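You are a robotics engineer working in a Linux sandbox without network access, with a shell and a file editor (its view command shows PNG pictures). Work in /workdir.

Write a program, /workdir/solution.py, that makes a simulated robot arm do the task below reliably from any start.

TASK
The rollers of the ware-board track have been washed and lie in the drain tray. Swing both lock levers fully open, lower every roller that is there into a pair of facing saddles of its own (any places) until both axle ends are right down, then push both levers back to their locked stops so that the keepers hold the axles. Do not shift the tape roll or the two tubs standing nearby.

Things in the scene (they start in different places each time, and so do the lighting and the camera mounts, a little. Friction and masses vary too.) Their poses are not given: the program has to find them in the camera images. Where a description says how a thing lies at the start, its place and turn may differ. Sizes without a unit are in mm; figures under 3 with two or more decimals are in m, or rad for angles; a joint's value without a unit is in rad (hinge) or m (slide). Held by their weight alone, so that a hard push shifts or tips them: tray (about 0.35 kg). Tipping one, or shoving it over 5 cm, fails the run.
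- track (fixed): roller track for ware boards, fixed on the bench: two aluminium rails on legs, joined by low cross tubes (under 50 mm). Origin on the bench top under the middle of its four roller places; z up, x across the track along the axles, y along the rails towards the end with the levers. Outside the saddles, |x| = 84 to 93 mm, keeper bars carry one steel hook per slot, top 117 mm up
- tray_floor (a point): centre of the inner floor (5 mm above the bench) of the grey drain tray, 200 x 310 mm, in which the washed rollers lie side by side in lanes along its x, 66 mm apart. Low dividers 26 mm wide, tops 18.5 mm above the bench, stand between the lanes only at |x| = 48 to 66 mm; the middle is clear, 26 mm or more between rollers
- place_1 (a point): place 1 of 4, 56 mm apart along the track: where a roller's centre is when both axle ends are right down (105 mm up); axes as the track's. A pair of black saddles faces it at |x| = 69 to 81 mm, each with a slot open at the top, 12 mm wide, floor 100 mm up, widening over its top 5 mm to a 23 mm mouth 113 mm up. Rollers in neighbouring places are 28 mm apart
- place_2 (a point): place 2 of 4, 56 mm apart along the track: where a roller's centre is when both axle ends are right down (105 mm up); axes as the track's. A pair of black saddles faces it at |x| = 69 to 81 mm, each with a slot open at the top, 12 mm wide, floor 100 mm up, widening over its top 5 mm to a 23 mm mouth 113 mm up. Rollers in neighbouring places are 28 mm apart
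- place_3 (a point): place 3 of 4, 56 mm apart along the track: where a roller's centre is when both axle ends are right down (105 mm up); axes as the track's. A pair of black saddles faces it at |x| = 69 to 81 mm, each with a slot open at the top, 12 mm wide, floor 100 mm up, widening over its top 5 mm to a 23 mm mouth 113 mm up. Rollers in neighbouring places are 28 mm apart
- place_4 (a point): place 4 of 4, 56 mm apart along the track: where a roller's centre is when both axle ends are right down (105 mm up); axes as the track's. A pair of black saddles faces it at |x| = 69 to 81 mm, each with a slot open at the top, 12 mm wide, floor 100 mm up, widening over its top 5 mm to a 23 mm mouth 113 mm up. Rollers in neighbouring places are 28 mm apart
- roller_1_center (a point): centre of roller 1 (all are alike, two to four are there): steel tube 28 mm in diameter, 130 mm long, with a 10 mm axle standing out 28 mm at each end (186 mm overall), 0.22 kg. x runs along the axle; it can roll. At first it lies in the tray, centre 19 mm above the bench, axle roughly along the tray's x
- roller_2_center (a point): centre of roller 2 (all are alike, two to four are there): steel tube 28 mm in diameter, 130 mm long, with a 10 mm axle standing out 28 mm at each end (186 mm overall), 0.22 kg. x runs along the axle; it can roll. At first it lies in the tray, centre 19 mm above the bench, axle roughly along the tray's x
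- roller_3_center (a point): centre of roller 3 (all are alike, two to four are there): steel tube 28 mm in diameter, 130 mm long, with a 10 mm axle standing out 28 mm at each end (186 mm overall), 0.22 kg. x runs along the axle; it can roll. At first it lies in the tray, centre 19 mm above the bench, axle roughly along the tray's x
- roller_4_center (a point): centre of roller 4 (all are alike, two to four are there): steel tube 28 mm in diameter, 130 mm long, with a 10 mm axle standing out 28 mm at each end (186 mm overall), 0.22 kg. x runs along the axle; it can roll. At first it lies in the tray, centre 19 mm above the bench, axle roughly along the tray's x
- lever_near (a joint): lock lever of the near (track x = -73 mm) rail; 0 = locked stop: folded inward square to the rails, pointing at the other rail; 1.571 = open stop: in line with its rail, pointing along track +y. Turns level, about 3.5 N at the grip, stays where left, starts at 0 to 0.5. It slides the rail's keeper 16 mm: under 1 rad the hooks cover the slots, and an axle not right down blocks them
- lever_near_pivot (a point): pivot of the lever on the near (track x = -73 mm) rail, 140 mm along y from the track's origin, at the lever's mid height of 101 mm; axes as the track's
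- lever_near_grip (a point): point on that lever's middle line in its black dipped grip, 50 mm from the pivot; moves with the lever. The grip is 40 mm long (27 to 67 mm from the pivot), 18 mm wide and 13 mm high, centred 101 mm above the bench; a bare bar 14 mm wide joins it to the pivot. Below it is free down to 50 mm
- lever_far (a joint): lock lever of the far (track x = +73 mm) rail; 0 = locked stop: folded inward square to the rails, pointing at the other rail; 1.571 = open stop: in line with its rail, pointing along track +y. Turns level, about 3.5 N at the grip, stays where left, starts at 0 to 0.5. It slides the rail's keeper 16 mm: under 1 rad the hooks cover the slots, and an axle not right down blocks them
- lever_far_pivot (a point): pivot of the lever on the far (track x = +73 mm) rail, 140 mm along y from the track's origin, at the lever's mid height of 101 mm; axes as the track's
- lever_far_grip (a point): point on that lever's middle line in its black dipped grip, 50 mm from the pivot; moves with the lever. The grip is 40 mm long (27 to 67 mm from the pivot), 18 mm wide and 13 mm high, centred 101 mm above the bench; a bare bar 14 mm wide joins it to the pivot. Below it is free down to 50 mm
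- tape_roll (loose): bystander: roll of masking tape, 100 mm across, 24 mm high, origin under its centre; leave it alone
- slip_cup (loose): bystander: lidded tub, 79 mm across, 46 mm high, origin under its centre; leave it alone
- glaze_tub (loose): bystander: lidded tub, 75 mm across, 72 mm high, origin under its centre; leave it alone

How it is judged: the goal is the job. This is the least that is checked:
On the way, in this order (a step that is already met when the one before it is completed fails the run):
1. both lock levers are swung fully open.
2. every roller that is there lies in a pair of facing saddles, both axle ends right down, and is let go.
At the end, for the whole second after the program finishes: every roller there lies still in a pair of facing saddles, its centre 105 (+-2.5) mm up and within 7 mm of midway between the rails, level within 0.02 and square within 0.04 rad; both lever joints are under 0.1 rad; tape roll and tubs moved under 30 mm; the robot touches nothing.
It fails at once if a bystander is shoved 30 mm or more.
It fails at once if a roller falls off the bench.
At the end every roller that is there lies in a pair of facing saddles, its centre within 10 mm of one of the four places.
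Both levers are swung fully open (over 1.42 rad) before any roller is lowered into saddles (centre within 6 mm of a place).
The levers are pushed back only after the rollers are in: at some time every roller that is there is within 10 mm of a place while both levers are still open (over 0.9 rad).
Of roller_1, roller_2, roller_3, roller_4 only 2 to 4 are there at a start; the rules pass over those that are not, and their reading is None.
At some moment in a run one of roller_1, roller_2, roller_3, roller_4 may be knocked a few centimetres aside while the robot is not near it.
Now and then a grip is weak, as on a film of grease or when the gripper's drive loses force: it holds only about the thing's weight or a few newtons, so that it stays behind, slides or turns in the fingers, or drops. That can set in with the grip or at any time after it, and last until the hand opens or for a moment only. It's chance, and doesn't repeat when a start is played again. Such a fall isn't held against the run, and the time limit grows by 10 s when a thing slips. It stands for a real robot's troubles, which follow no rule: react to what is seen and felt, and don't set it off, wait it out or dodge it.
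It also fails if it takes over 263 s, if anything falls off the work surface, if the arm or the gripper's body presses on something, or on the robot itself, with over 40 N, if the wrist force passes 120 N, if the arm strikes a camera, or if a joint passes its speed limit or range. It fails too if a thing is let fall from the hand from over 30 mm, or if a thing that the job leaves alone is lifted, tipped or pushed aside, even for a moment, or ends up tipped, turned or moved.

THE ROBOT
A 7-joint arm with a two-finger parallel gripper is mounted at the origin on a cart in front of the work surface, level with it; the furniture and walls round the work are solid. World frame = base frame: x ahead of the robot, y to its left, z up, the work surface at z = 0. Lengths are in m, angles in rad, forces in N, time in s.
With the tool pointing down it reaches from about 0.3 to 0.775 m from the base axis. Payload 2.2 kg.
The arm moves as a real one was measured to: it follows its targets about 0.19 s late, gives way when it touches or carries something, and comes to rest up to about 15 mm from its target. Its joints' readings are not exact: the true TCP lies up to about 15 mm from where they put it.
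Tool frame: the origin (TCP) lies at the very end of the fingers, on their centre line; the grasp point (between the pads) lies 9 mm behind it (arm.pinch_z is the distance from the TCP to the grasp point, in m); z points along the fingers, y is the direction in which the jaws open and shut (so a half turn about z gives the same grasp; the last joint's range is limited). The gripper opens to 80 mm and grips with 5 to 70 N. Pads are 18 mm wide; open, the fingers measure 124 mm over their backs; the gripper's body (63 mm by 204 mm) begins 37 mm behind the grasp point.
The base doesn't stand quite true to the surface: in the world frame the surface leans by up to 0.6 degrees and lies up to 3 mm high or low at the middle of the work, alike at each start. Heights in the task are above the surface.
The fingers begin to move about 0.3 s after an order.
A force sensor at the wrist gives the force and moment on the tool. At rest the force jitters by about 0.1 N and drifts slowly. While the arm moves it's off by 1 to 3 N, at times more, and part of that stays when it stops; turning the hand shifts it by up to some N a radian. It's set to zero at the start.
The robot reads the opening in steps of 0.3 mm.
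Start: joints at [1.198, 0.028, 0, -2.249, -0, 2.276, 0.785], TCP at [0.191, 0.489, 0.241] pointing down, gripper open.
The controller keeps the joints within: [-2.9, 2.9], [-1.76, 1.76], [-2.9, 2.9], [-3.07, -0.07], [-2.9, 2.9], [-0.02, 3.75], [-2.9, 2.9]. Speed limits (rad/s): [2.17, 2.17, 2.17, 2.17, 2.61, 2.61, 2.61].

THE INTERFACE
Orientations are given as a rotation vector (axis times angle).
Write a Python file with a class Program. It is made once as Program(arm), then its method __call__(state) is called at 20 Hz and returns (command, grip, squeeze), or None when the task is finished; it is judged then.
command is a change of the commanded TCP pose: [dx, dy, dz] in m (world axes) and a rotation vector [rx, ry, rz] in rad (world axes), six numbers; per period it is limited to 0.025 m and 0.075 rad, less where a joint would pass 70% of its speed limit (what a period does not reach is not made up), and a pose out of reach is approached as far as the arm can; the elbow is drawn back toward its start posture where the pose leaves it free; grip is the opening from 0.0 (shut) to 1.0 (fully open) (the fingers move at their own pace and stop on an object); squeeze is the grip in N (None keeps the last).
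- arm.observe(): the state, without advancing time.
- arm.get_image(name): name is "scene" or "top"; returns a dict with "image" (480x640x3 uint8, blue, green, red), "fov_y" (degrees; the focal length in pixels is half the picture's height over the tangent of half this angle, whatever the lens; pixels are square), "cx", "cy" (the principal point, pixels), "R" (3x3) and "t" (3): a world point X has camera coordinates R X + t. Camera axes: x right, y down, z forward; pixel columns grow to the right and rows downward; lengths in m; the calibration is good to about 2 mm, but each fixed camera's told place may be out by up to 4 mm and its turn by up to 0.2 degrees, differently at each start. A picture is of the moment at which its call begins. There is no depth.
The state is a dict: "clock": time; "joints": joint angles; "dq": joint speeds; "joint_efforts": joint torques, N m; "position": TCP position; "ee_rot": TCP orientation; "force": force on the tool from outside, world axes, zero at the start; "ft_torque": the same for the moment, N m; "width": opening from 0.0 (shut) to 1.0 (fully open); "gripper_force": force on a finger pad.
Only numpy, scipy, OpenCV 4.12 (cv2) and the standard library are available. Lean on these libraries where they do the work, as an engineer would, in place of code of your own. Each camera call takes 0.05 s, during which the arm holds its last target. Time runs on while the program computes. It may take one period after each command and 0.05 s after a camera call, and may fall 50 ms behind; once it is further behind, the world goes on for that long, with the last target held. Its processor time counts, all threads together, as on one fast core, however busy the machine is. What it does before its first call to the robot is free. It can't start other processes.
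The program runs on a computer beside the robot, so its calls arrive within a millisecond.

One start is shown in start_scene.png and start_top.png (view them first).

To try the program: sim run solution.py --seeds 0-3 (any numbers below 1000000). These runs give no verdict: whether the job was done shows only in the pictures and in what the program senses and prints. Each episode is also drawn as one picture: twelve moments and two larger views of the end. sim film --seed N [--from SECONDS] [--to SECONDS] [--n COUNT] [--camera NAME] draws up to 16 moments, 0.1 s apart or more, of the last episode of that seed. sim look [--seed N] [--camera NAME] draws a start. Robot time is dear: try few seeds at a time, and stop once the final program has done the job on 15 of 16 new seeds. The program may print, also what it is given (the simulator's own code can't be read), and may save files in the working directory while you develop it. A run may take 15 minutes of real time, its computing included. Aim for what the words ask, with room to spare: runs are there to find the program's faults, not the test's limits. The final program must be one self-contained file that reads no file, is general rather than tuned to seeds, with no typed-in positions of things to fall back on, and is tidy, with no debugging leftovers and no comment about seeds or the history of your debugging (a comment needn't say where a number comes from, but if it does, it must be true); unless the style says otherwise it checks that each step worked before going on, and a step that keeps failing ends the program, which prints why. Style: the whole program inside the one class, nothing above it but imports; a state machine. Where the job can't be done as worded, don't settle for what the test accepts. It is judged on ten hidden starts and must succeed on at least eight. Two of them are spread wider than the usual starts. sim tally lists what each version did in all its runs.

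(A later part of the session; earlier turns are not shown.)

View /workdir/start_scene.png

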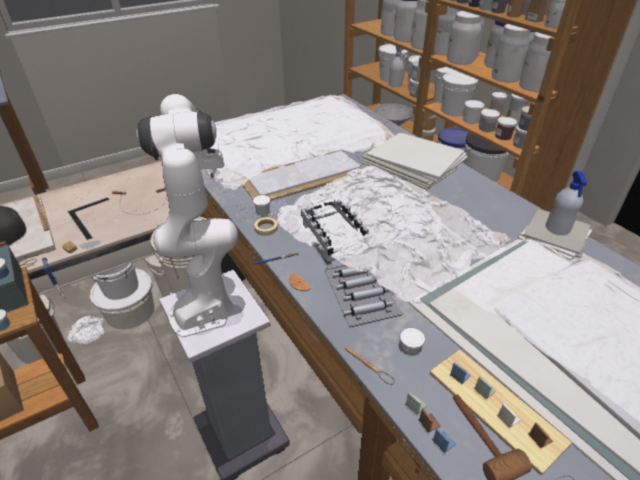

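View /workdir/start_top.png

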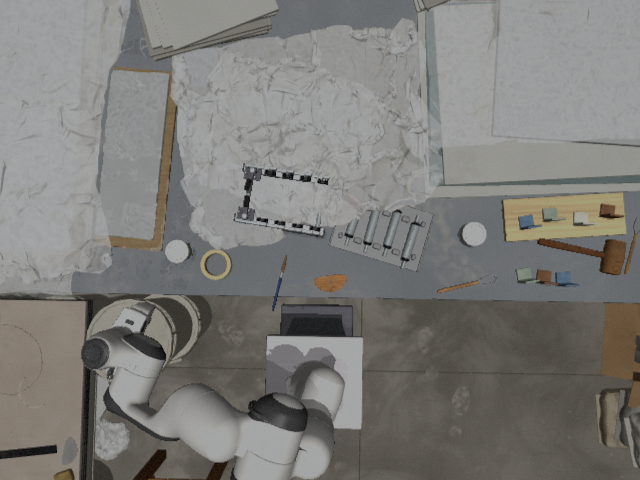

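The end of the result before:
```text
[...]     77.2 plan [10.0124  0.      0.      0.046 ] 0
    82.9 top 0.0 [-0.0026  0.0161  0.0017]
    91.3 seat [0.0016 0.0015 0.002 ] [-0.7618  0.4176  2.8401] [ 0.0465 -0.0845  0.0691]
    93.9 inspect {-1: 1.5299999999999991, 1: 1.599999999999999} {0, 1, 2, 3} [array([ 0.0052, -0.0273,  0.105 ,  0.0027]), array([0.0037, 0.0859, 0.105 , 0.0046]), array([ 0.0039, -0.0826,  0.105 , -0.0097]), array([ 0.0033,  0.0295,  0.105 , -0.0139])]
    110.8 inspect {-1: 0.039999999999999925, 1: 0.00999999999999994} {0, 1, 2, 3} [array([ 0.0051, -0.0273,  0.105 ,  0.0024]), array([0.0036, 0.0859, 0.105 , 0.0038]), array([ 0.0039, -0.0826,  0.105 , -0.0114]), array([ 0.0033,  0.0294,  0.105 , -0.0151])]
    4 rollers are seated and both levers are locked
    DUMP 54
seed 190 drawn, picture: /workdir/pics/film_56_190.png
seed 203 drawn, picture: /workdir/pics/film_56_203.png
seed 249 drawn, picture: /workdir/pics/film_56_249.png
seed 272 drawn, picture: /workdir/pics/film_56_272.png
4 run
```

```bash
cd /workdir && wc -l solution.py && cat -n solution.py | sed -n 1,420p
```

```bash
cd /workdir && cat -n solution.py | sed -n 421,1200p
```

```text
831 solution.py
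     1	"""Refit the washed rollers to the ware-board track and lock them in.
     2	
     3	Positions are kept as the top camera sees them, with heights above the bench.
     4	The arm's own TCP reading is brought into that frame in two parts: the camera
     5	sights the dark cap on the wrist wherever the hand works, and the rest, from
     6	the cap down to the fingertips, is felt on the lock levers.
     7	"""
     8	from collections import Counter, deque
     9	from itertools import product
    10	
    11	import cv2
    12	import numpy as np
    13	from scipy.ndimage import gaussian_filter, map_coordinates
    14	from scipy.optimize import minimize
    15	from scipy.spatial.transform import Rotation
    16	
    17	
    18	class Program:
    19	    """State machine. Each `state_*` method is a generator that yields once per
    20	    control period and returns the name of the next state:
    21	
    22	    survey -> gauge -> unlock -> inspect -> (pick -> seat -> inspect)* -> lock -> inspect -> done
    23	
    24	    Every step leads back to `inspect`, which checks its result in the picture.
    25	    A roller that does not go in gets there by way of `put_back`.
    26	    """
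    27	
    28	    DT = 0.05
    29	    UP = np.array([0.0, 0.0, 1.0])
    30	
    31	    # Track, in its own frame.
    32	    PLACES_Y = (-0.084, -0.028, 0.028, 0.084)
    33	    SEAT_Z = 0.105
    34	    PIVOT_X, PIVOT_Y = 0.073, 0.140
    35	    LEVER_TOP, LEVER_HALF_WIDTH = 0.1075, 0.009
    36	    LEVER_OPEN = np.pi / 2
    37	    TRACK_END_Y = -0.115
    38	    TRACK_BOXES = np.array([                  # low and high corners, mirrored in x
    39	        [[0.069, -0.115, 0.000], [0.093, 0.172, 0.117]],    # rail, legs, saddles, keeper
    40	        [[0.045, 0.111, 0.085], [0.083, 0.207, 0.112]],     # lever plate, open lever
    41	        [[0.000, -0.100, 0.000], [0.069, -0.080, 0.048]],   # cross tubes
    42	        [[0.000, 0.138, 0.000], [0.069, 0.158, 0.048]]])
    43	
    44	    # Roller.
    45	    RADIUS = 0.014
    46	    HALF_LENGTH = 0.093
    47	    CAP_X = 0.0605                            # centre to the middle of a black end cap
    48	    TRAY_Z = 0.019                            # height of its centre in the tray
    49	    LANE_PITCH = 0.066
    50	
    51	    # Robot.
    52	    JAW_SPAN = 0.080
    53	    TIP_HALF = np.array([0.0085, 0.013])      # shut fingertips, along tool x and y
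    54	    SENSOR_BACK = 0.21                        # TCP to the point the moment is taken about
    55	    WRIST_CAP_BACK, WRIST_CAP_RADIUS = 0.290, 0.032
    56	    BENCH_SLOPE = np.array([0.010, 0.009, 0.0])   # lean of the bench in the arm's readings
    57	    LAG_PERIODS = 5
    58	    TRIM_LIMIT = np.array([0.03] * 3 + [0.1] * 3)
    59	
    60	    # Motion.
    61	    LOOK_POINT = np.array([0.30, 0.0, 0.20])  # keeps the arm out of the top camera's way
    62	    TRAVEL_Z = 0.150
    63	    PUSH_RADIUS, PUSH_Z = 0.051, 0.097
    64	    GRASP_DEPTH = 0.011                       # roller centre behind the fingertips
    65	    CAUGHT_HEIGHT = 0.0115                    # stopped higher above its seat, a roller is not in the slots
    66	    FIRM, LIGHT = 60.0, 12.0
    67	
    68	    # Vision: worst fit taken for a roller, and worst taken where one is likely, subject to touch.
    69	    CLEAR_MISFIT, FAINT_MISFIT = 0.19, 0.25
    70	
    71	    MISSING = "a roller is missing from the picture"
    72	
    73	    class Stuck(Exception):
    74	        """A step keeps failing."""
    75	
    76	    def __init__(self, arm):
    77	        self.arm = arm
    78	        self.state_name, self.steps = "survey", None
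    79	        self.failures = Counter()
    80	
    81	        self.now = None
    82	        self.opening, self.squeeze = 0.0, self.FIRM
    83	        self.trim = np.zeros(6)
    84	        self.resting = False
    85	        self.wrenches = deque(maxlen=6)
    86	        self.zero = np.zeros(6)
    87	
    88	        self.cap_error = np.zeros(3)          # world axes
    89	        self.tip_error = np.zeros(3)          # axes of the link that carries the cap
    90	
    91	        self.count = 2                        # most rollers seen clearly at once; there are at least two
    92	        self.first_seen = []                  # rollers in the first picture
    93	        self.filled = set()                   # places in which a roller was felt right down
    94	        self.felt_locked = False
    95	        self.shortfall = 0.0                  # how far before its stop the last lever pushed came to rest
    96	        self.empty_spots = []                 # where a roller was seen but not felt
    97	        self.bad_spots = []                   # grasp points at which the fingers were stopped
    98	        self.end_model = self.roller_model(whole=False)
    99	        self.whole_model = self.roller_model(whole=True)
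   100	
   101	    def __call__(self, state):
   102	        self.sense(state)
   103	        while self.state_name != "done":
   104	            if self.steps is None:
   105	                self.steps = getattr(self, "state_" + self.state_name)()
   106	            try:
   107	                next(self.steps)
   108	                return self.servo(), self.opening / self.JAW_SPAN, self.squeeze
   109	            except StopIteration as end:
   110	                self.state_name, self.steps = end.value, None
   111	            except self.Stuck as reason:
   112	                print(f"giving up in state '{self.state_name}': {reason}")
   113	                self.state_name = "done"
   114	        return None
   115	
   116	    def log(self, *a): pass  #DEV
   117	    def before_release(self, seat): yield  #DEV
   118	    def failed(self, what, limit):
   119	        """Report a failed step; end the program when it has failed `limit` times."""
   120	        self.failures[what] += 1
   121	        if self.failures[what] >= limit:
   122	            raise self.Stuck(f"{what} ({limit} times)")
   123	        print(f"{self.now['clock']:.1f} s: {what}; trying again")
   124	
   125	    # ---------------------------------------------------------------- states
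   126	
   127	    def state_survey(self):
   128	        """Find the track and its levers, and count the rollers."""
   129	        if self.failures:
   130	            yield from self.stand_aside(self.home)
   131	        yield from self.wait(0.1)
   132	        view = self.picture()
   133	        if not self.find_track(view):
   134	            self.failed("the track is not to be seen", 3)
   135	            return "survey"
   136	        self.find_levers(view)
   137	        self.first_seen = self.find_rollers(view)
   138	        self.log("track", self.origin, self.yaw, self.lever_angle, self.count)  #DEV
   139	        return "gauge"
   140	
   141	    def state_gauge(self):
   142	        """Feel the arm's error in z on the near lever's top, and in y at its locked stop."""
   143	        top = self.lever_point(-1, self.lever_angle[-1], 0.0, self.LEVER_TOP)
   144	        yield from self.rise()
   145	        yield from self.move(top + 0.045 * self.UP, self.hand(self.yaw))
   146	        yield from self.wait(0.3)
   147	        self.sight_wrist()
   148	        yield from self.move(top + 0.035 * self.UP)
   149	        if not (yield from self.feel(top - 0.020 * self.UP, 0.025, 4.0)):
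   150	            self.failed("the fingers missed the lever's top", 3)
   151	            return "gauge"
   152	        self.tip_error += (self.LEVER_TOP - self.tcp[2]) * self.UP @ self.wrist
   153	        if not (yield from self.swing(-1, 0.0, tolerance=0.014)):
   154	            self.failed("the near lever's locked stop was not felt", 3)
   155	            return "survey"
   156	        return "unlock"
   157	
   158	    def state_unlock(self):
   159	        """Swing both levers open; their open stops give the arm's error in x."""
   160	        for side in (-1, 1):
   161	            if self.lever_angle[side] < 1.47:
   162	                yield from self.swing(side, self.LEVER_OPEN, tolerance=0.014)
   163	        return "inspect"
   164	
   165	    def state_inspect(self):
   166	        """Stand aside, look at the levers and the rollers, and choose the next step.
   167	
   168	        If a roller is missing, look again with the arm elsewhere; then grope for it in the
   169	        tray's lanes, since the far side of the tray may be covered.
   170	        """
   171	        yield from self.stand_aside(self.home if self.failures[self.MISSING] == 1 else self.LOOK_POINT)
   172	        view = self.picture()
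   173	        self.find_levers(view)
   174	        rollers = self.find_rollers(view)
   175	        loose = [roller for roller in rollers if self.place_of(roller) not in self.filled]
   176	        if len(self.filled) + len(loose) > self.count:      # a seated roller may have been knocked out
   177	            self.filled &= {self.place_of(roller) for roller in rollers}
   178	        self.log("inspect", self.lever_angle, self.filled, [np.r_[self.in_track(c), y - self.yaw] for c, y in rollers])  #DEV
   179	        if len(self.filled) == len(self.PLACES_Y) or (len(self.filled) >= self.count and not loose):
   180	            if not self.felt_locked or max(self.lever_angle.values()) > 0.12:
   181	                return "lock"
   182	            print(f"{len(self.filled)} rollers are seated and both levers are locked")
   183	            return "done"
   184	        if loose and min(self.lever_angle.values()) < 1.45:
   185	            self.failed("a lever is not fully open", 4)
   186	            return "unlock"
   187	        self.groping = not loose
   188	        if self.groping:
   189	            self.failed(self.MISSING, 8)
   190	            lanes = [roller for roller in self.first_seen if not self.felt_empty(roller[0])]
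   191	            if not lanes or self.failures[self.MISSING] == 1:
   192	                return "inspect"
   193	            loose = [max(lanes, key=lambda roller: roller[0][0])]
   194	        self.grasp = min((self.plan_grasp(roller, rollers) for roller in loose), key=lambda plan: plan["cost"])
   195	        self.place = self.choose_place(self.grasp["roller"], rollers)
   196	        self.log("plan", np.array([self.grasp[k] for k in ('cost', 'shift', 'tilt', 'opening')]), self.place)  #DEV
   197	        return "pick"
   198	
   199	    def state_pick(self):
   200	        """Feel for the roller's top with shut fingers, then straddle, grip and lift it."""
   201	        (centre, yaw), shift = self.grasp["roller"], self.grasp["shift"]
   202	        hand = self.hand(yaw, self.grasp["tilt"])
   203	        along, _, down = hand.as_matrix().T
   204	        spot = centre + shift * along
   205	        above = spot - max(self.TRAVEL_Z - spot[2], 0.060) * down
   206	
   207	        yield from self.move(above, hand)
   208	        yield from self.wait(0.25)
   209	        if not (yield from self.feel(spot - 0.055 * down, 0.10, 8.0)):
   210	            self.sight_wrist()
   211	            yield from self.move(spot - 0.052 * down)
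   212	            if not (yield from self.feel(spot + 0.002 * down, 0.025, 3.5)):
   213	                self.empty_spots.append(centre)
   214	                self.failed("no roller was felt where it was expected", 7)
   215	                yield from self.move(above)
   216	                return "inspect"
   217	        sunk = (self.tcp - spot) @ down + self.RADIUS
   218	        centre, spot = centre + sunk * down, spot + sunk * down
   219	        self.log("top", sunk, self.offset)  #DEV
   220	        if self.place_of(self.grasp["roller"]) is not None and abs(centre[2] - self.SEAT_Z) < 0.0025:
   221	            self.filled.add(self.place_of(self.grasp["roller"]))
   222	            return "inspect"
   223	
   224	        if not ((yield from self.straddle(spot, down)) and (yield from self.grip())):
   225	            yield from self.move(above)
   226	            return "inspect"
   227	        self.in_hand = hand.inv().apply(centre - self.tcp) * [1.0, 0.0, 1.0]
   228	        self.log("closed", self.width, self.tcp - spot, self.in_hand)  #DEV
   229	
   230	        clear = self.way_out(centre, yaw)
   231	        if clear.any():
   232	            yield from self.move(spot + 0.012 * self.UP)
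   233	            yield from self.feel(spot + 0.012 * self.UP + clear, 0.04, 12.0)
   234	        if self.groping:
   235	            yield from self.move(spot + 0.025 * self.UP)
   236	            clear = -0.040 * np.sign(along[0]) * along      # towards the robot, into view
   237	        self.put_back_pose = hand, spot + clear + self.GRASP_DEPTH * down, above + clear
   238	        yield from self.move(above + clear)
   239	        return "put_back" if self.groping else "seat"
   240	
   241	    def state_seat(self):
   242	        """Carry the roller over its place, lower it until it is right down, and let go."""
   243	        hand = self.hand(self.yaw)
   244	        seat = self.on_track(0.0, self.PLACES_Y[self.place], self.SEAT_Z) - hand.apply(self.in_hand)
   245	        across, forward, _ = self.axes.T
   246	        if self.holding():
   247	            yield from self.move(seat + 0.050 * self.UP, hand)
   248	            yield from self.wait(0.2)
   249	            self.sight_wrist()
   250	            yield from self.move(seat + 0.045 * self.UP)
   251	        for sidestep in (0.004, 0.005) + (0.006,) * 6:
   252	            if self.holding():
   253	                yield from self.feel(seat - 0.007 * self.UP, 0.022, 3.5)
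   254	                if 0.002 < self.tcp[2] - seat[2] < self.CAUGHT_HEIGHT:
   255	                    yield from self.feel(seat - 0.007 * self.UP, 0.015, 6.0, tare=False)
   256	                yield from self.wait(0.15)
   257	            if not self.holding():
   258	                self.failed("a roller slipped from the fingers", 6)
   259	                return "inspect"
   260	            height = self.tcp[2] - seat[2]
   261	            self.log("seat", self.axes.T @ (self.tcp - seat), self.axes.T @ self.load()[0], self.axes.T @ self.load()[1])  #DEV
   262	            if not self.CAUGHT_HEIGHT < height < 0.030:
   263	                break
   264	            # The tube's end has caught on top of a saddle; the moment tells on which.
   265	            seat += sidestep * np.sign(self.load()[1] @ forward) * across
   266	            yield from self.move(np.r_[seat[:2], self.tcp[2] + 0.022])
   267	        swung_through = height < -0.004 and abs(self.load()[1] @ forward) > 0.15
   268	        if height > self.CAUGHT_HEIGHT or swung_through:
   269	            return "put_back"
   270	        if height > 0.003:
   271	            yield from self.press_home(seat)
   272	            self.log("pressed", self.axes.T @ (self.tcp - seat))  #DEV
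   273	        right_down = self.holding() and abs(self.tcp[2] - seat[2]) < 0.003
   274	        yield from self.before_release(seat)  #DEV
   275	        yield from self.let_go()
   276	        if right_down:
   277	            self.filled.add(self.place)
   278	        else:
   279	            self.failed("a roller was not felt right down in its saddles", 5)
   280	        return "inspect"
   281	
   282	    def state_put_back(self):
   283	        """Lay down a roller that does not go in, or was found by touch alone, to be gripped afresh."""
   284	        hand, point, above = self.put_back_pose
   285	        yield from self.rise(self.TRAVEL_Z + 0.020)
   286	        yield from self.move(above + 0.020 * self.UP, hand)
   287	        yield from self.wait(0.3)
   288	        yield from self.feel(point, 0.05, 6.0)
   289	        yield from self.press_home(point)
   290	        yield from self.let_go()
   291	        yield from self.move(above)
   292	        if not self.groping:
   293	            self.failed("a roller does not go into its saddles", 3)
   294	        return "inspect"
   295	
   296	    def state_lock(self):
   297	        """Push both levers to their locked stops; if one is blocked, check every roller anew."""
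   298	        if self.felt_locked:
   299	            self.failed("a lever is short of its locked stop", 3)
   300	        for side in (-1, 1):
   301	            self.felt_locked = yield from self.swing(side, 0.0, tolerance=0.0035)
   302	            if not self.felt_locked:
   303	                self.failed("a lever could not be locked", 3)
   304	                if self.shortfall > 0.012:
   305	                    self.filled.clear()
   306	                break
   307	        return "inspect"
   308	
   309	    # ---------------------------------------------------------------- skills
   310	
   311	    def stand_aside(self, point):
   312	        yield from self.rise()
   313	        self.opening = 0.0
   314	        yield from self.move(point, self.hand(0.0))
   315	        yield from self.wait(0.2)
   316	
   317	    def swing(self, side, stop, tolerance):
   318	        """Push a lever to the stop at angle `stop` with the shut fingertips. Returns whether
   319	        the stop was felt within `tolerance` of its place; if so, the difference corrects the arm."""
   320	        margin = tolerance / 2 + 0.006
   321	        start = self.lever_angle[side]
   322	        way = 1.0 if stop > 0.0 else -1.0
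   323	
   324	        def tip(angle, gap=0.0):
   325	            reach = self.LEVER_HALF_WIDTH + self.TIP_HALF @ np.abs([np.sin(angle), np.cos(angle)])
   326	            return self.lever_point(side, angle, -way * (reach + gap), self.PUSH_Z)
   327	
   328	        yield from self.rise(self.PUSH_Z + 0.035)
   329	        yield from self.move(tip(start, margin) + 0.035 * self.UP, self.hand(self.yaw))
   330	        yield from self.wait(0.25)
   331	        self.sight_wrist()
   332	        self.shortfall = 0.0
   333	        if (yield from self.feel(tip(start, margin), 0.04, 6.0)):
   334	            return False
   335	        for angle in np.arange(start - way * margin / self.PUSH_RADIUS, stop - way * 0.2, way * 0.8 * self.DT):
   336	            self.goal = self.reading_of(tip(angle))
   337	            yield
   338	            if np.linalg.norm(self.load()[0][:2]) > 16.0:
   339	                break
   340	        else:
   341	            yield from self.feel(tip(stop, -0.020), 0.015, 10.0, tare=False)
   342	        normal = tip(stop, -1.0) - tip(stop)
   343	        self.shortfall = (tip(stop) - self.tcp) @ normal
   344	        self.log("swing", side, stop, self.shortfall, self.in_track(self.tcp), self.axes.T @ self.load()[0], self.tip_error)  #DEV
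   345	        reached = abs(self.shortfall) < tolerance
   346	        if reached:
   347	            self.lever_angle[side] = stop
   348	            self.tip_error += self.shortfall * normal @ self.wrist
   349	        self.rest()
   350	        yield from self.move(self.tcp - 0.012 * normal)
   351	        yield from self.wait(0.15)
   352	        return reached
   353	
   354	    def straddle(self, spot, down):
   355	        """Lower the open fingers round the roller; if something stops them, try with less opening."""
   356	        for opening in (self.grasp["opening"], 0.033):
   357	            self.opening = opening
   358	            yield from self.move(spot + ((self.tcp - spot) @ down - 0.005) * down)
   359	            yield from self.await_jaws()
   360	            yield from self.feel(spot + self.GRASP_DEPTH * down, 0.025, 6.0)
   361	            depth = (self.tcp - spot) @ down
   362	            self.log("straddle", depth, self.tcp - spot, self.load()[0])  #DEV
   363	            if depth > 0.007:
   364	                return True
   365	        if depth < 0.004:
   366	            self.bad_spots.append(spot)
   367	            self.failed("the fingers were stopped above the roller's middle", 6)
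   368	        return depth >= 0.004
   369	
   370	    def grip(self):
   371	        """Shut the jaws; return whether they hold a roller firmly. If not, they are left open."""
   372	        opening = self.opening
   373	        for _ in range(2):
   374	            self.opening = 0.0
   375	            yield from self.await_jaws()
   376	            on_roller = abs(self.width - 2 * self.RADIUS) < 0.004
   377	            if on_roller and self.now["gripper_force"] > 0.5 * self.FIRM:
   378	                return True
   379	            self.opening = opening
   380	            yield from self.await_jaws()
   381	            self.failed("the grip is weak" if on_roller else "the jaws did not close on a roller", 6)
   382	            if not on_roller:
   383	                break
   384	        return False
   385	
   386	    def holding(self):
   387	        return self.width > 0.006
   388	
   389	    def press_home(self, point):
   390	        """Press on with a light grip, so that a roller held aslant swivels level."""
   391	        self.squeeze = self.LIGHT
   392	        yield from self.wait(0.5)
   393	        yield from self.feel(point - 0.004 * self.UP, 0.012, 7.0, tare=False)
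   394	
   395	    def let_go(self):
   396	        self.opening, self.squeeze = 0.040, self.FIRM
   397	        yield from self.await_jaws()
   398	
   399	    def await_jaws(self):
   400	        """Wait until the fingers have answered the last order and stand still."""
   401	        yield from self.wait(0.45)
   402	        for _ in range(20):
   403	            before = self.width
   404	            yield from self.wait(0.1)
   405	            if abs(self.width - before) < 0.0004:
   406	                return
   407	
   408	    # -------------------------------------------------------------- planning
   409	
   410	    def place_of(self, roller):
   411	        """Index of the place in which a roller appears to lie, or None."""
   412	        centre, yaw = roller
   413	        x, y, z = self.in_track(centre)
   414	        for index, place_y in enumerate(self.PLACES_Y):
   415	            if z > 0.08 and abs(x) < 0.007 and abs(y - place_y) < 0.006 and abs(np.sin(yaw - self.yaw)) < 0.05:
   416	                return index
   417	        return None
   418	
   419	    def felt_empty(self, centre):
   420	        return any(np.linalg.norm(centre - spot) < 0.015 for spot in self.empty_spots)
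```

```text
   421	
   422	    def choose_place(self, roller, rollers):
   423	        """Fill towards the tray, so that no roller is carried over a seated one."""
   424	        others = [self.in_track(other[0]) for other in rollers if other is not roller]
   425	        free = [index for index, place_y in enumerate(self.PLACES_Y) if index not in self.filled
   426	                and not any(z > 0.08 and abs(y - place_y) < 0.035 for _, y, z in others)]
   427	        free = free or [index for index in range(len(self.PLACES_Y)) if index not in self.filled]
   428	        return free[:max(max(self.count, len(rollers)) - len(self.filled), 1)][-1]
   429	
   430	    def plan_grasp(self, roller, rollers):
   431	        """Choose the grasp's shift along the roller, its tilt about it and the jaws' opening,
   432	        so that the hand stays clear of the track and the fingers land on free ground."""
   433	        centre, yaw = roller
   434	        others = [other for other in rollers if other is not roller]
   435	        outline = [(x, y) for x in (-0.0315, 0.0315) for y in np.linspace(-0.102, 0.102, 15)]
   436	        outline += [(x, y) for x in (-0.016, 0.0, 0.016) for y in (-0.102, 0.102)]
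   437	        body = np.array([(x, y, -z) for x, y in outline for z in np.arange(0.037, 0.16, 0.015)])
   438	        sole = np.array(list(product(np.linspace(-0.011, 0.011, 9), np.linspace(0.0, 0.012, 5), [0.0])))
   439	        plans = []
   440	        for shift, tilt, opening in product(np.arange(-7, 8) * 0.005, np.arange(-3, 4) * 0.1, (0.046, 0.037)):
   441	            hand = self.hand(yaw, tilt)
   442	            spot = centre + hand.apply([shift, 0.0, 0.0])
   443	            finger = sole + [0.0, opening / 2, 0.0]
   444	            fingers = spot + hand.apply(np.vstack([finger, -finger]))
   445	            cost = abs(shift) / 0.035 + abs(tilt) / 0.15 + (0.046 - opening) / 0.009
   446	            cost += max(0.0, 0.008 - self.clearance(spot + hand.apply(body), others)) / 0.001
   447	            cost += max(0.0, 0.004 - self.clearance(fingers, others)) / 0.002
   448	            cost += 3.0 * sum(np.linalg.norm((spot - bad)[:2]) < 0.022 for bad in self.bad_spots)
   449	            plans.append(dict(cost=cost, roller=roller, shift=shift, tilt=tilt, opening=opening))
   450	        plan = min(plans, key=lambda p: p["cost"])
   451	        plan["cost"] += np.linalg.norm(centre - self.origin) / 0.04 - (100.0 if centre[2] > 0.08 else 0.0)
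   452	        return plan
   453	
   454	    def clearance(self, points, rollers):
   455	        """Least distance from the points to the track and the given rollers; negative inside."""
   456	        local = self.in_track(points)
   457	        local[:, 0] = np.abs(local[:, 0])
   458	        outside = np.maximum(self.TRACK_BOXES[:, :1] - local, local - self.TRACK_BOXES[:, 1:])
   459	        gaps = [outside.max(axis=2).min()]
   460	        for centre, yaw in rollers:
   461	            x, y, z = ((points - centre) @ self.flat_turn(yaw)).T
   462	            gaps.append(np.maximum(np.hypot(y, z) - self.RADIUS, np.abs(x) - self.HALF_LENGTH).min())
   463	        return min(gaps)
   464	
   465	    def way_out(self, centre, yaw):
   466	        """Level move that frees a roller lying under a rail; zero for any other."""
   467	        axle = self.in_track(centre + np.outer(np.linspace(-1, 1, 25) * self.HALF_LENGTH, self.flat_turn(yaw)[:, 0]))
   468	        under_rail = (np.abs(np.abs(axle[:, 0]) - 0.081) < 0.02) & (axle[:, 2] < 0.06)
   469	        overlap = np.max(axle[under_rail, 1] + self.RADIUS + 0.008 - self.TRACK_END_Y, initial=0.0)
   470	        return -overlap * self.axes[:, 1]
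   471	
   472	    # ---------------------------------------------------------------- motion
   473	
   474	    def sense(self, state):
   475	        self.turn = Rotation.from_rotvec(state["ee_rot"])
   476	        if self.now is None:
   477	            self.home = self.goal = self.sent = np.array(state["position"])
   478	            self.goal_turn = self.sent_turn = self.turn
   479	            self.history = deque([(self.goal, self.goal_turn)], maxlen=self.LAG_PERIODS + 1)
   480	        self.now = state
   481	        self.wrist = (self.turn * Rotation.from_euler("z", np.pi / 4 - state["joints"][6])).as_matrix()
   482	        self.width = state["width"] * self.JAW_SPAN
   483	        self.wrenches.append(np.r_[state["force"], state["ft_torque"]])
   484	
   485	    def servo(self):
   486	        """Command for this period: the goal pose plus a PI trim against joint friction."""
   487	        self.history.append((self.goal, self.goal_turn))
   488	        due, due_turn = self.history[0]
   489	        behind = np.r_[due - self.now["position"], (due_turn * self.turn.inv()).as_rotvec()]
   490	        pace = np.linalg.norm(self.goal - due) / 0.04 + (self.goal_turn * due_turn.inv()).magnitude() / 0.1
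   491	        behind *= 0.0 if self.resting else 1.0 / (1.0 + pace ** 2)
   492	        self.trim = np.clip(self.trim + 0.15 * behind, -self.TRIM_LIMIT, self.TRIM_LIMIT)
   493	        push = self.trim + 0.4 * behind
   494	        shift = self.goal + push[:3] - self.sent
   495	        twist = (Rotation.from_rotvec(push[3:]) * self.goal_turn * self.sent_turn.inv()).as_rotvec()
   496	        shift *= 0.024 / max(np.linalg.norm(shift), 0.024)
   497	        twist *= 0.070 / max(np.linalg.norm(twist), 0.070)
   498	        self.sent = self.sent + shift
   499	        self.sent_turn = Rotation.from_rotvec(twist) * self.sent_turn
   500	        return np.r_[shift, twist]
   501	
   502	    def wait(self, seconds):
   503	        for _ in range(round(seconds / self.DT)):
   504	            yield
   505	
   506	    def move(self, point, turn=None):
   507	        """Glide to a point, and to an orientation if one is given."""
   508	        self.resting = False
   509	        start, start_turn = self.goal, self.goal_turn
   510	        shift = self.reading_of(point) - start
   511	        twist = np.zeros(3) if turn is None else (turn * start_turn.inv()).as_rotvec()
   512	        length = np.linalg.norm(shift)
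   513	        seconds = max(length / 0.25, np.sqrt(length / 0.2), np.linalg.norm(twist) / 0.6, self.DT)
   514	        for u in np.linspace(0.0, 1.0, int(np.ceil(seconds / self.DT)) + 1)[1:]:
   515	            share = u * u * (3.0 - 2.0 * u)
   516	            self.goal = start + share * shift
   517	            self.goal_turn = Rotation.from_rotvec(share * twist) * start_turn
   518	            yield
   519	
   520	    def rise(self, height=TRAVEL_Z):
   521	        point = self.place_from(self.goal)
   522	        if point[2] < height:
   523	            yield from self.move(np.r_[point[:2], height])
   524	
   525	    def feel(self, point, speed, limit, tare=True):
   526	        """Move steadily to a point; stop and return True if more than `limit` N resist."""
   527	        if tare:
   528	            self.zero = np.mean(self.wrenches, axis=0)
   529	        self.resting = False
   530	        shift = self.reading_of(point) - self.goal
   531	        length = max(np.linalg.norm(shift), 1e-6)
   532	        steps = int(np.ceil(length / (speed * self.DT)))
   533	        for step in range(steps + self.LAG_PERIODS + 1):
   534	            if step < steps:
   535	                self.goal = self.goal + shift / steps
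   536	            yield
   537	            force = self.load()[0]
   538	            if -force @ shift / length > limit or np.linalg.norm(force) > limit + 12.0:
   539	                self.rest()
   540	                return True
   541	        return False
   542	
   543	    def rest(self):
   544	        """Stay where the arm is, without trimming against what it touches."""
   545	        self.goal = np.array(self.now["position"])
   546	        self.history.extend([(self.goal, self.goal_turn)] * self.history.maxlen)
   547	        self.resting = True
   548	
   549	    def load(self):
   550	        """Force, and moment about the TCP, since the last tare."""
   551	        force, moment = np.split(self.wrenches[-1] - self.zero, 2)
   552	        return force, moment - np.cross(self.turn.apply([0.0, 0.0, self.SENSOR_BACK]), force)
   553	
   554	    # -------------------------------------------------------------- geometry
   555	
   556	    @property
   557	    def offset(self):
   558	        return self.cap_error + self.wrist @ self.tip_error
   559	
   560	    @property
   561	    def tcp(self):
   562	        return self.place_from(self.now["position"])
   563	
   564	    def place_from(self, reading):
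   565	        return reading + self.offset - (self.BENCH_SLOPE @ reading) * self.UP
   566	
   567	    def reading_of(self, point):
   568	        return point - self.offset + (self.BENCH_SLOPE @ (point - self.offset)) * self.UP
   569	
   570	    @staticmethod
   571	    def flat_turn(yaw):
   572	        c, s = np.cos(yaw), np.sin(yaw)
   573	        return np.array([[c, -s, 0.0], [s, c, 0.0], [0.0, 0.0, 1.0]])
   574	
   575	    @staticmethod
   576	    def hand(yaw, tilt=0.0):
   577	        """Tool pointing down with its x axis at `yaw`, tilted about that axis."""
   578	        return Rotation.from_euler("xz", [np.pi + tilt, yaw])
   579	
   580	    def on_track(self, x, y, z):
   581	        return self.origin + np.stack(np.broadcast_arrays(x, y, z), axis=-1) @ self.axes.T
   582	
   583	    def in_track(self, points):
   584	        return (points - self.origin) @ self.axes
   585	
   586	    def lever_point(self, side, angle, lead, z, radius=PUSH_RADIUS):
   587	        """Point `radius` along a lever (side -1 near, +1 far) and `lead` to its opening side."""
   588	        inward = radius * np.cos(angle) - lead * np.sin(angle)
   589	        forward = radius * np.sin(angle) + lead * np.cos(angle)
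   590	        return self.on_track(side * (self.PIVOT_X - inward), self.PIVOT_Y + forward, z)
   591	
   592	    # ---------------------------------------------------------------- vision
   593	
   594	    def picture(self):
   595	        state = self.arm.observe()
   596	        view = dict(self.arm.get_image("top"), state=state)
   597	        view["grey"] = view["image"].max(axis=2).astype(np.float32)   # only black things are dark
   598	        view["eye"] = -view["R"].T @ view["t"]
   599	        return view
   600	
   601	    @staticmethod
   602	    def sample(view, points):
   603	        """Grey levels at which the world points are seen."""
   604	        seen = points @ view["R"].T + view["t"]
   605	        focal = 0.5 * view["grey"].shape[0] / np.tan(np.radians(view["fov_y"]) / 2)
   606	        rows = focal * seen[..., 1] / seen[..., 2] + view["cy"]
   607	        columns = focal * seen[..., 0] / seen[..., 2] + view["cx"]
   608	        return map_coordinates(view["grey"], [rows, columns], order=1, mode="nearest")
   609	
   610	    def shade(self, view, points):
   611	        """Log grey levels, whose differences depend little on the lighting."""
   612	        return np.log(self.sample(view, points) + 10.0)
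   613	
   614	    def plan_view(self, view, z, step):
   615	        """Grid over the part of the bench that the arm can reach, at height z, and its greys."""
   616	        x, y = np.mgrid[0.24:0.82:step, -0.62:0.50:step]
   617	        points = np.stack([x, y, np.full_like(x, z)], axis=-1)
   618	        return points, self.sample(view, points)
   619	
   620	    @staticmethod
   621	    def polish(cost, start, steps):
   622	        simplex = np.vstack([np.zeros(len(start)), np.eye(len(start))])
   623	        best = minimize(lambda d: cost(start + d * steps), simplex[0], method="Nelder-Mead",
   624	                        options=dict(initial_simplex=simplex, xatol=0.05, fatol=1e-3))
   625	        return start + best.x * steps, best.fun
   626	
   627	    def find_track(self, view):
   628	        """Match black saddles, bright rail between them and keeper bars; True on success."""
   629	        patches = [(70, 80, y - 15, y + 15, 110, -1.0) for y in (-84, -28, 28, 84)]
   630	        patches += [(68, 80, y - 8, y + 8, 100, 1.0) for y in (-56, 0, 56)]
   631	        patches += [(84, 90, -110, 110, 112, 0.6)]
   632	        model = np.array([(side * x, y, z, tone) for x0, x1, y0, y1, z, tone in patches for side in (-1, 1)
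   633	                          for x in range(x0, x1 + 1, 2) for y in range(y0, y1 + 1, 2)])
   634	        points, tones = model[:, :3] / 1000.0, model[:, 3] - model[:, 3].mean()
   635	        step, half = 0.003, 50
   636	        grid, image = self.plan_view(view, 0.11, step)
   637	        image = np.log(image + 10.0)
   638	        guesses = []
   639	        for yaw in np.arange(-0.9, 0.91, 0.03):
   640	            cells = np.round(points @ self.flat_turn(yaw).T / step).astype(int) + half
   641	            kernel = np.zeros((2 * half + 1,) * 2, np.float32)
   642	            np.add.at(kernel, (cells[:, 0], cells[:, 1]), tones)
   643	            _, peak, _, (column, row) = cv2.minMaxLoc(cv2.filter2D(image, -1, kernel))
   644	            guesses.append((peak, *grid[row, column, :2], yaw))
   645	
   646	        def cost(pose):
   647	            placed = points @ self.flat_turn(pose[2]).T + [pose[0], pose[1], 0.0]
   648	            return -np.corrcoef(self.shade(view, placed), tones)[0, 1]
   649	
   650	        pose, value = self.polish(cost, np.array(max(guesses)[1:]), np.array([0.002, 0.002, 0.02]))
   651	        self.origin, self.yaw, self.axes = np.r_[pose[:2], 0.0], pose[2], self.flat_turn(pose[2])
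   652	        return -value > 0.55
   653	
   654	    def find_levers(self, view):
   655	        """Each lever lies at the angle at which its grip's outline is darkest."""
   656	        angles = np.arange(-0.1, 1.7, 0.01)
   657	        angle, radius, lead = np.meshgrid(angles, np.arange(0.036, 0.064, 0.002),
   658	                                          np.arange(-0.009, 0.0091, 0.002), indexing="ij")
   659	        self.lever_angle = {}
   660	        for side in (-1, 1):
   661	            shades = self.shade(view, self.lever_point(side, angle, lead, 0.103, radius))
   662	            self.lever_angle[side] = angles[np.argmin(shades.mean(axis=(1, 2)))]
   663	
   664	    def sight_wrist(self):
   665	        """Measure how far the wrist's dark cap lies from where the joints put it, if it shows."""
   666	        view = self.picture()
   667	        turn = Rotation.from_rotvec(view["state"]["ee_rot"])
   668	        told = view["state"]["position"] - turn.apply([0.0, 0.0, self.WRIST_CAP_BACK])
   669	        angle = np.linspace(0.0, 2 * np.pi, 60, endpoint=False)
   670	        ring = turn.apply(np.stack([np.cos(angle), np.sin(angle), np.zeros_like(angle)], axis=-1))
   671	
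   672	        def cost(errors):
   673	            centres = told + np.pad(np.atleast_2d(errors), ((0, 0), (0, 1)))[:, None]
   674	            rim = self.shade(view, centres + (self.WRIST_CAP_RADIUS + 0.002) * ring)
   675	            cap = self.shade(view, centres + (self.WRIST_CAP_RADIUS - 0.002) * ring)
   676	            return np.squeeze((cap - rim).mean(axis=1))
   677	
   678	        grid = np.mgrid[-0.026:0.0261:0.002, -0.026:0.0261:0.002].reshape(2, -1).T
   679	        error, value = self.polish(cost, grid[np.argmin(cost(grid))], np.full(2, 0.001))
   680	        if -value < 0.3: self.log("wrist", error, value)  #DEV
   681	        if -value > 0.15:
   682	            self.cap_error = np.r_[error, 0.0]
   683	
   684	    def roller_model(self, whole):
   685	        """Points on a roller, or on its last third, and two linear models of the greys seen there:
   686	        the roller on patchy ground, and the same ground crossed by dark bands and nothing more."""
   687	        u, v = np.mgrid[-100:100.1:0.5, -22:22.1:0.5]
   688	        from_cap = abs(u) - 1000 * self.CAP_X
   689	        radius = np.where(from_cap < 3.5, 14.0, 5.0)
   690	        solid = (abs(v) < radius) & (abs(u) < 1000 * self.HALF_LENGTH)
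   691	        band = abs(from_cap) < 3.5
   692	        steel = solid & ~band
   693	        sine = np.clip(v / radius, -1.0, 1.0)
   694	        used = np.zeros(u.shape, bool)
   695	        used[::5, 2::4] = True
   696	        if whole:
   697	            used &= (abs(v) < radius + np.where(from_cap < -8, 4.5, -2.0)) & (from_cap < 22)
   698	            knots = np.linspace(-50, 50, 7)
   699	        else:
   700	            used &= (abs(v) < radius + 4.5) & (u > 15) & (from_cap < 35)
   701	            knots = np.array([25, 80])
   702	        ground = [np.interp(u, knots, patch) * side for patch in np.eye(len(knots)) for side in (v < 0, v >= 0)]
   703	        roller = [solid & band, steel, steel * np.sqrt(1 - sine ** 2), steel * sine] + [g * ~solid for g in ground]
   704	        blank = [band, solid & band] + ground
   705	        bases = [np.stack([gaussian_filter(layer.astype(np.float32), 3.2, mode="nearest")[used] for layer in layers])
   706	                 for layers in (roller, blank)]
   707	        bulge = np.where(abs(from_cap) < 8, np.sqrt(np.clip(14.0 ** 2 - v ** 2, 0.0, None)), 0.0)
   708	        return dict(points=np.stack([u[used], v[used], bulge[used]], axis=1) / 1000.0,
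   709	                    bases=[(basis, np.linalg.pinv(basis)) for basis in bases])
   710	
   711	    def misfit(self, model, greys):
   712	        """How badly rows of greys fit a roller: the residual against the cap's contrast and
   713	        against what tube and axle explain. A pale cap or a flat tube adds to it."""
   714	        (basis, inverse), (blank, blank_inverse) = model["bases"]
   715	        weights = greys @ inverse
   716	        residual = np.var(greys - weights @ basis, axis=-1)
   717	        explained = np.var(greys - greys @ blank_inverse @ blank, axis=-1) - residual
   718	        black, gloss = weights[..., 0], weights[..., 2]
   719	        crest = np.maximum(weights[..., 1] + gloss, 1.0)
   720	        contrast = np.maximum(crest - black, 1.0)
   721	        self.dbg = (np.sqrt(residual) / contrast, np.sqrt(np.maximum(explained, 0)) / contrast, black / crest, gloss / crest)  #DEV
   722	        return (np.sqrt(residual) / contrast + 0.05 * np.sqrt(residual / np.maximum(explained, 0.01))
   723	                + np.maximum(0.0, black / crest - 0.5) + 0.12 * np.maximum(0.0, (black - gloss) / crest + 0.2))
   724	
   725	    def find_end_candidates(self, view):
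   726	        """Dark spots at which a roller's end fits roughly: (end cap, outward yaw)."""
   727	        step, border = 0.002, 26
   728	        grid, image = self.plan_view(view, 0.025, step)
   729	        dark = cv2.morphologyEx(cv2.blur(np.log(image + 10.0), (2, 2)), cv2.MORPH_BLACKHAT, np.ones((7, 7))) > 0.25
   730	        dark[:border] = dark[-border:] = dark[:, :border] = dark[:, -border:] = False
   731	        cells = np.flatnonzero(dark)[:, None]
   732	        points = self.end_model["points"] - [self.CAP_X, 0.0, 0.0]
   733	        yaws = np.arange(40) * np.pi / 20
   734	        misfits = []
   735	        for yaw in yaws:
   736	            rows, columns, _ = np.round(points @ self.flat_turn(yaw).T / step).astype(int).T
   737	            misfits.append(self.misfit(self.end_model, image.take(cells + rows * image.shape[1] + columns)))
   738	        best, heading = np.ones((2, *image.shape), np.float32)
   739	        best[dark], heading[dark] = np.min(misfits, axis=0), yaws[np.argmin(misfits, axis=0)]
   740	        peaks = (best == cv2.erode(best, np.ones((7, 7)))) & (best < 0.34)
   741	        self.dbg3 = dark.sum(), peaks.sum()  #DEV
   742	        return zip(grid[peaks], heading[peaks])
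   743	
   744	    def fit_roller(self, view, model, cap, yaw):
   745	        """Fit a roller model, starting with an end cap at `cap`: (misfit, centre, yaw)."""
   746	        points = model["points"] - [self.CAP_X, 0.0, 0.0]
   747	
   748	        def cost(pose):
   749	            anchor = np.array([pose[0], pose[1], cap[2]])
   750	            along = np.array([np.cos(pose[2]), np.sin(pose[2]), 0.0])
   751	            facing = view["eye"] - anchor - along * ((view["eye"] - anchor) @ along)
   752	            facing /= np.linalg.norm(facing)
   753	            return self.misfit(model, self.sample(view, anchor + points @ [along, np.cross(facing, along), facing]))
   754	
   755	        pose, misfit = self.polish(cost, np.r_[cap[:2], yaw], np.array([0.002, 0.002, 0.06]))
   756	        cost(pose)  #DEV
   757	        return misfit, np.r_[pose[:2], cap[2]] - self.CAP_X * self.flat_turn(pose[2])[:, 0], pose[2]
   758	
   759	    def find_track_candidates(self, view):
   760	        """Places on the track that correlate best with a whole roller: (end cap, outward yaw)."""
   761	        points, basis = self.whole_model["points"], self.whole_model["bases"][0][0]
   762	        solid = basis[0] + basis[1] > 0.7
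   763	        tones = [0.15, 0.4, 0.6] @ basis[:3, solid]
   764	        step, half = 0.002, 44
   765	        x, y = np.mgrid[-0.160:0.160:step, -0.240:0.260:step]
   766	        grid = self.on_track(x, y, self.SEAT_Z)
   767	        image = self.sample(view, grid)
   768	        yaws = np.arange(40) * np.pi / 40
   769	        scores = []
   770	        for yaw in yaws:
   771	            cells = tuple(np.round(points[solid] @ self.flat_turn(yaw).T / step).astype(int).T[:2] + half)
   772	            template, mask = np.zeros((2, 2 * half + 1, 2 * half + 1), np.float32)
   773	            template[cells], mask[cells] = tones, 1.0
   774	            scores.append(np.nan_to_num(cv2.matchTemplate(image, template, cv2.TM_CCOEFF_NORMED, mask=mask)))
   775	        best, heading = np.max(scores, axis=0), yaws[np.argmax(scores, axis=0)] + self.yaw
   776	        peaks = (best == cv2.dilate(best, np.ones((9, 9)))) & (best > 0.6)
   777	        self.dbg2 = np.sort(best[peaks])  #DEV
   778	        return [(centre + self.CAP_X * self.flat_turn(yaw)[:, 0], yaw)
   779	                for centre, yaw in zip(grid[half:-half, half:-half][peaks], heading[peaks])]
   780	
   781	    def in_lane(self, centre, yaw, rollers):
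   782	        """Whether a pose lies a whole number of tray lanes beside one of the rollers."""
   783	        for other_centre, other_yaw in rollers:
   784	            x, y, z = (centre - other_centre) @ self.flat_turn(other_yaw)
   785	            off_lane = np.abs(abs(y) - self.LANE_PITCH * np.arange(4)).min()
   786	            if abs(x) < 0.04 and off_lane < 0.016 and abs(z) < 0.01 and abs(np.sin(yaw - other_yaw)) < 0.2:
   787	                return centre[2] < 0.08
   788	        return False
   789	
   790	    def find_rollers(self, view):
   791	        """All rollers in the picture, as (centre, yaw). One end is enough away from the track,
   792	        where the other may be hidden; on the track, whose parts look alike, the whole must fit.
   793	        Brings `count` up to date."""
   794	        def at_height(point, z):
   795	            return point + (view["eye"] - point) * (z - point[2]) / (view["eye"][2] - point[2])
   796	
   797	        fits = []
   798	        for cap, yaw in self.find_track_candidates(view):
   799	            fits.append(self.fit_roller(view, self.whole_model, cap, yaw))
   800	            misfit, *pose = self.fit_roller(view, self.whole_model, at_height(cap, self.TRAY_Z), yaw)
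   801	            fits.append((misfit + 0.03, *pose))     # a slanting roller on top looks as short as one below
   802	        hand = view["state"]["position"] + 0.08 * self.UP
   803	        for cap, yaw in self.find_end_candidates(view):
   804	            x, y, _ = self.in_track(at_height(cap, self.SEAT_Z))
   805	            on_track = abs(x) < 0.12 and self.TRACK_END_Y - 0.010 < y < 0.23
   806	            x, y, _ = at_height(cap, hand[2]) - hand
   807	            on_hand = x < 0.04 and abs(y) < 0.12
   808	            if not on_track and not on_hand:
   809	                fits.append(self.fit_roller(view, self.end_model, at_height(cap, self.TRAY_Z), yaw))
   810	
   811	        found = []
   812	        for misfit, centre, yaw in sorted(fits, key=lambda fit: fit[0]):
   813	            if misfit > self.FAINT_MISFIT:
   814	                break
   815	            cap = centre + self.CAP_X * self.flat_turn(yaw)[:, 0]
   816	            for known in found:
   817	                x, y, _ = (at_height(cap, known["centre"][2]) - known["centre"]) @ self.flat_turn(known["yaw"])
   818	                if abs(x) < 0.08 and abs(y) < 0.018:        # the same roller again, perhaps its other end
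   819	                    span = known["cap"] - cap
   820	                    if abs(np.linalg.norm(span) - 2 * self.CAP_X) < 0.006 and not known["paired"]:
   821	                        known.update(centre=cap + span / 2, yaw=np.arctan2(span[1], span[0]), paired=True)
   822	                    break
   823	            else:
   824	                clear = misfit < self.CLEAR_MISFIT
   825	                neighbours = self.first_seen + [(known["centre"], known["yaw"]) for known in found]
   826	                likely = len(found) < self.count or self.in_lane(centre, yaw, neighbours)
   827	                if clear or (likely and not self.felt_empty(centre)):
   828	                    found.append(dict(centre=centre, cap=cap, yaw=yaw, paired=False, clear=clear))
   829	        self.count = min(max(self.count, sum(known["clear"] for known in found)), len(self.PLACES_Y))
   830	        # Of a roller's two yaws, take the one that suits the last joint's range.
   831	        return [(known["centre"], (known["yaw"] + 1.2) % np.pi - 1.2) for known in found]
```

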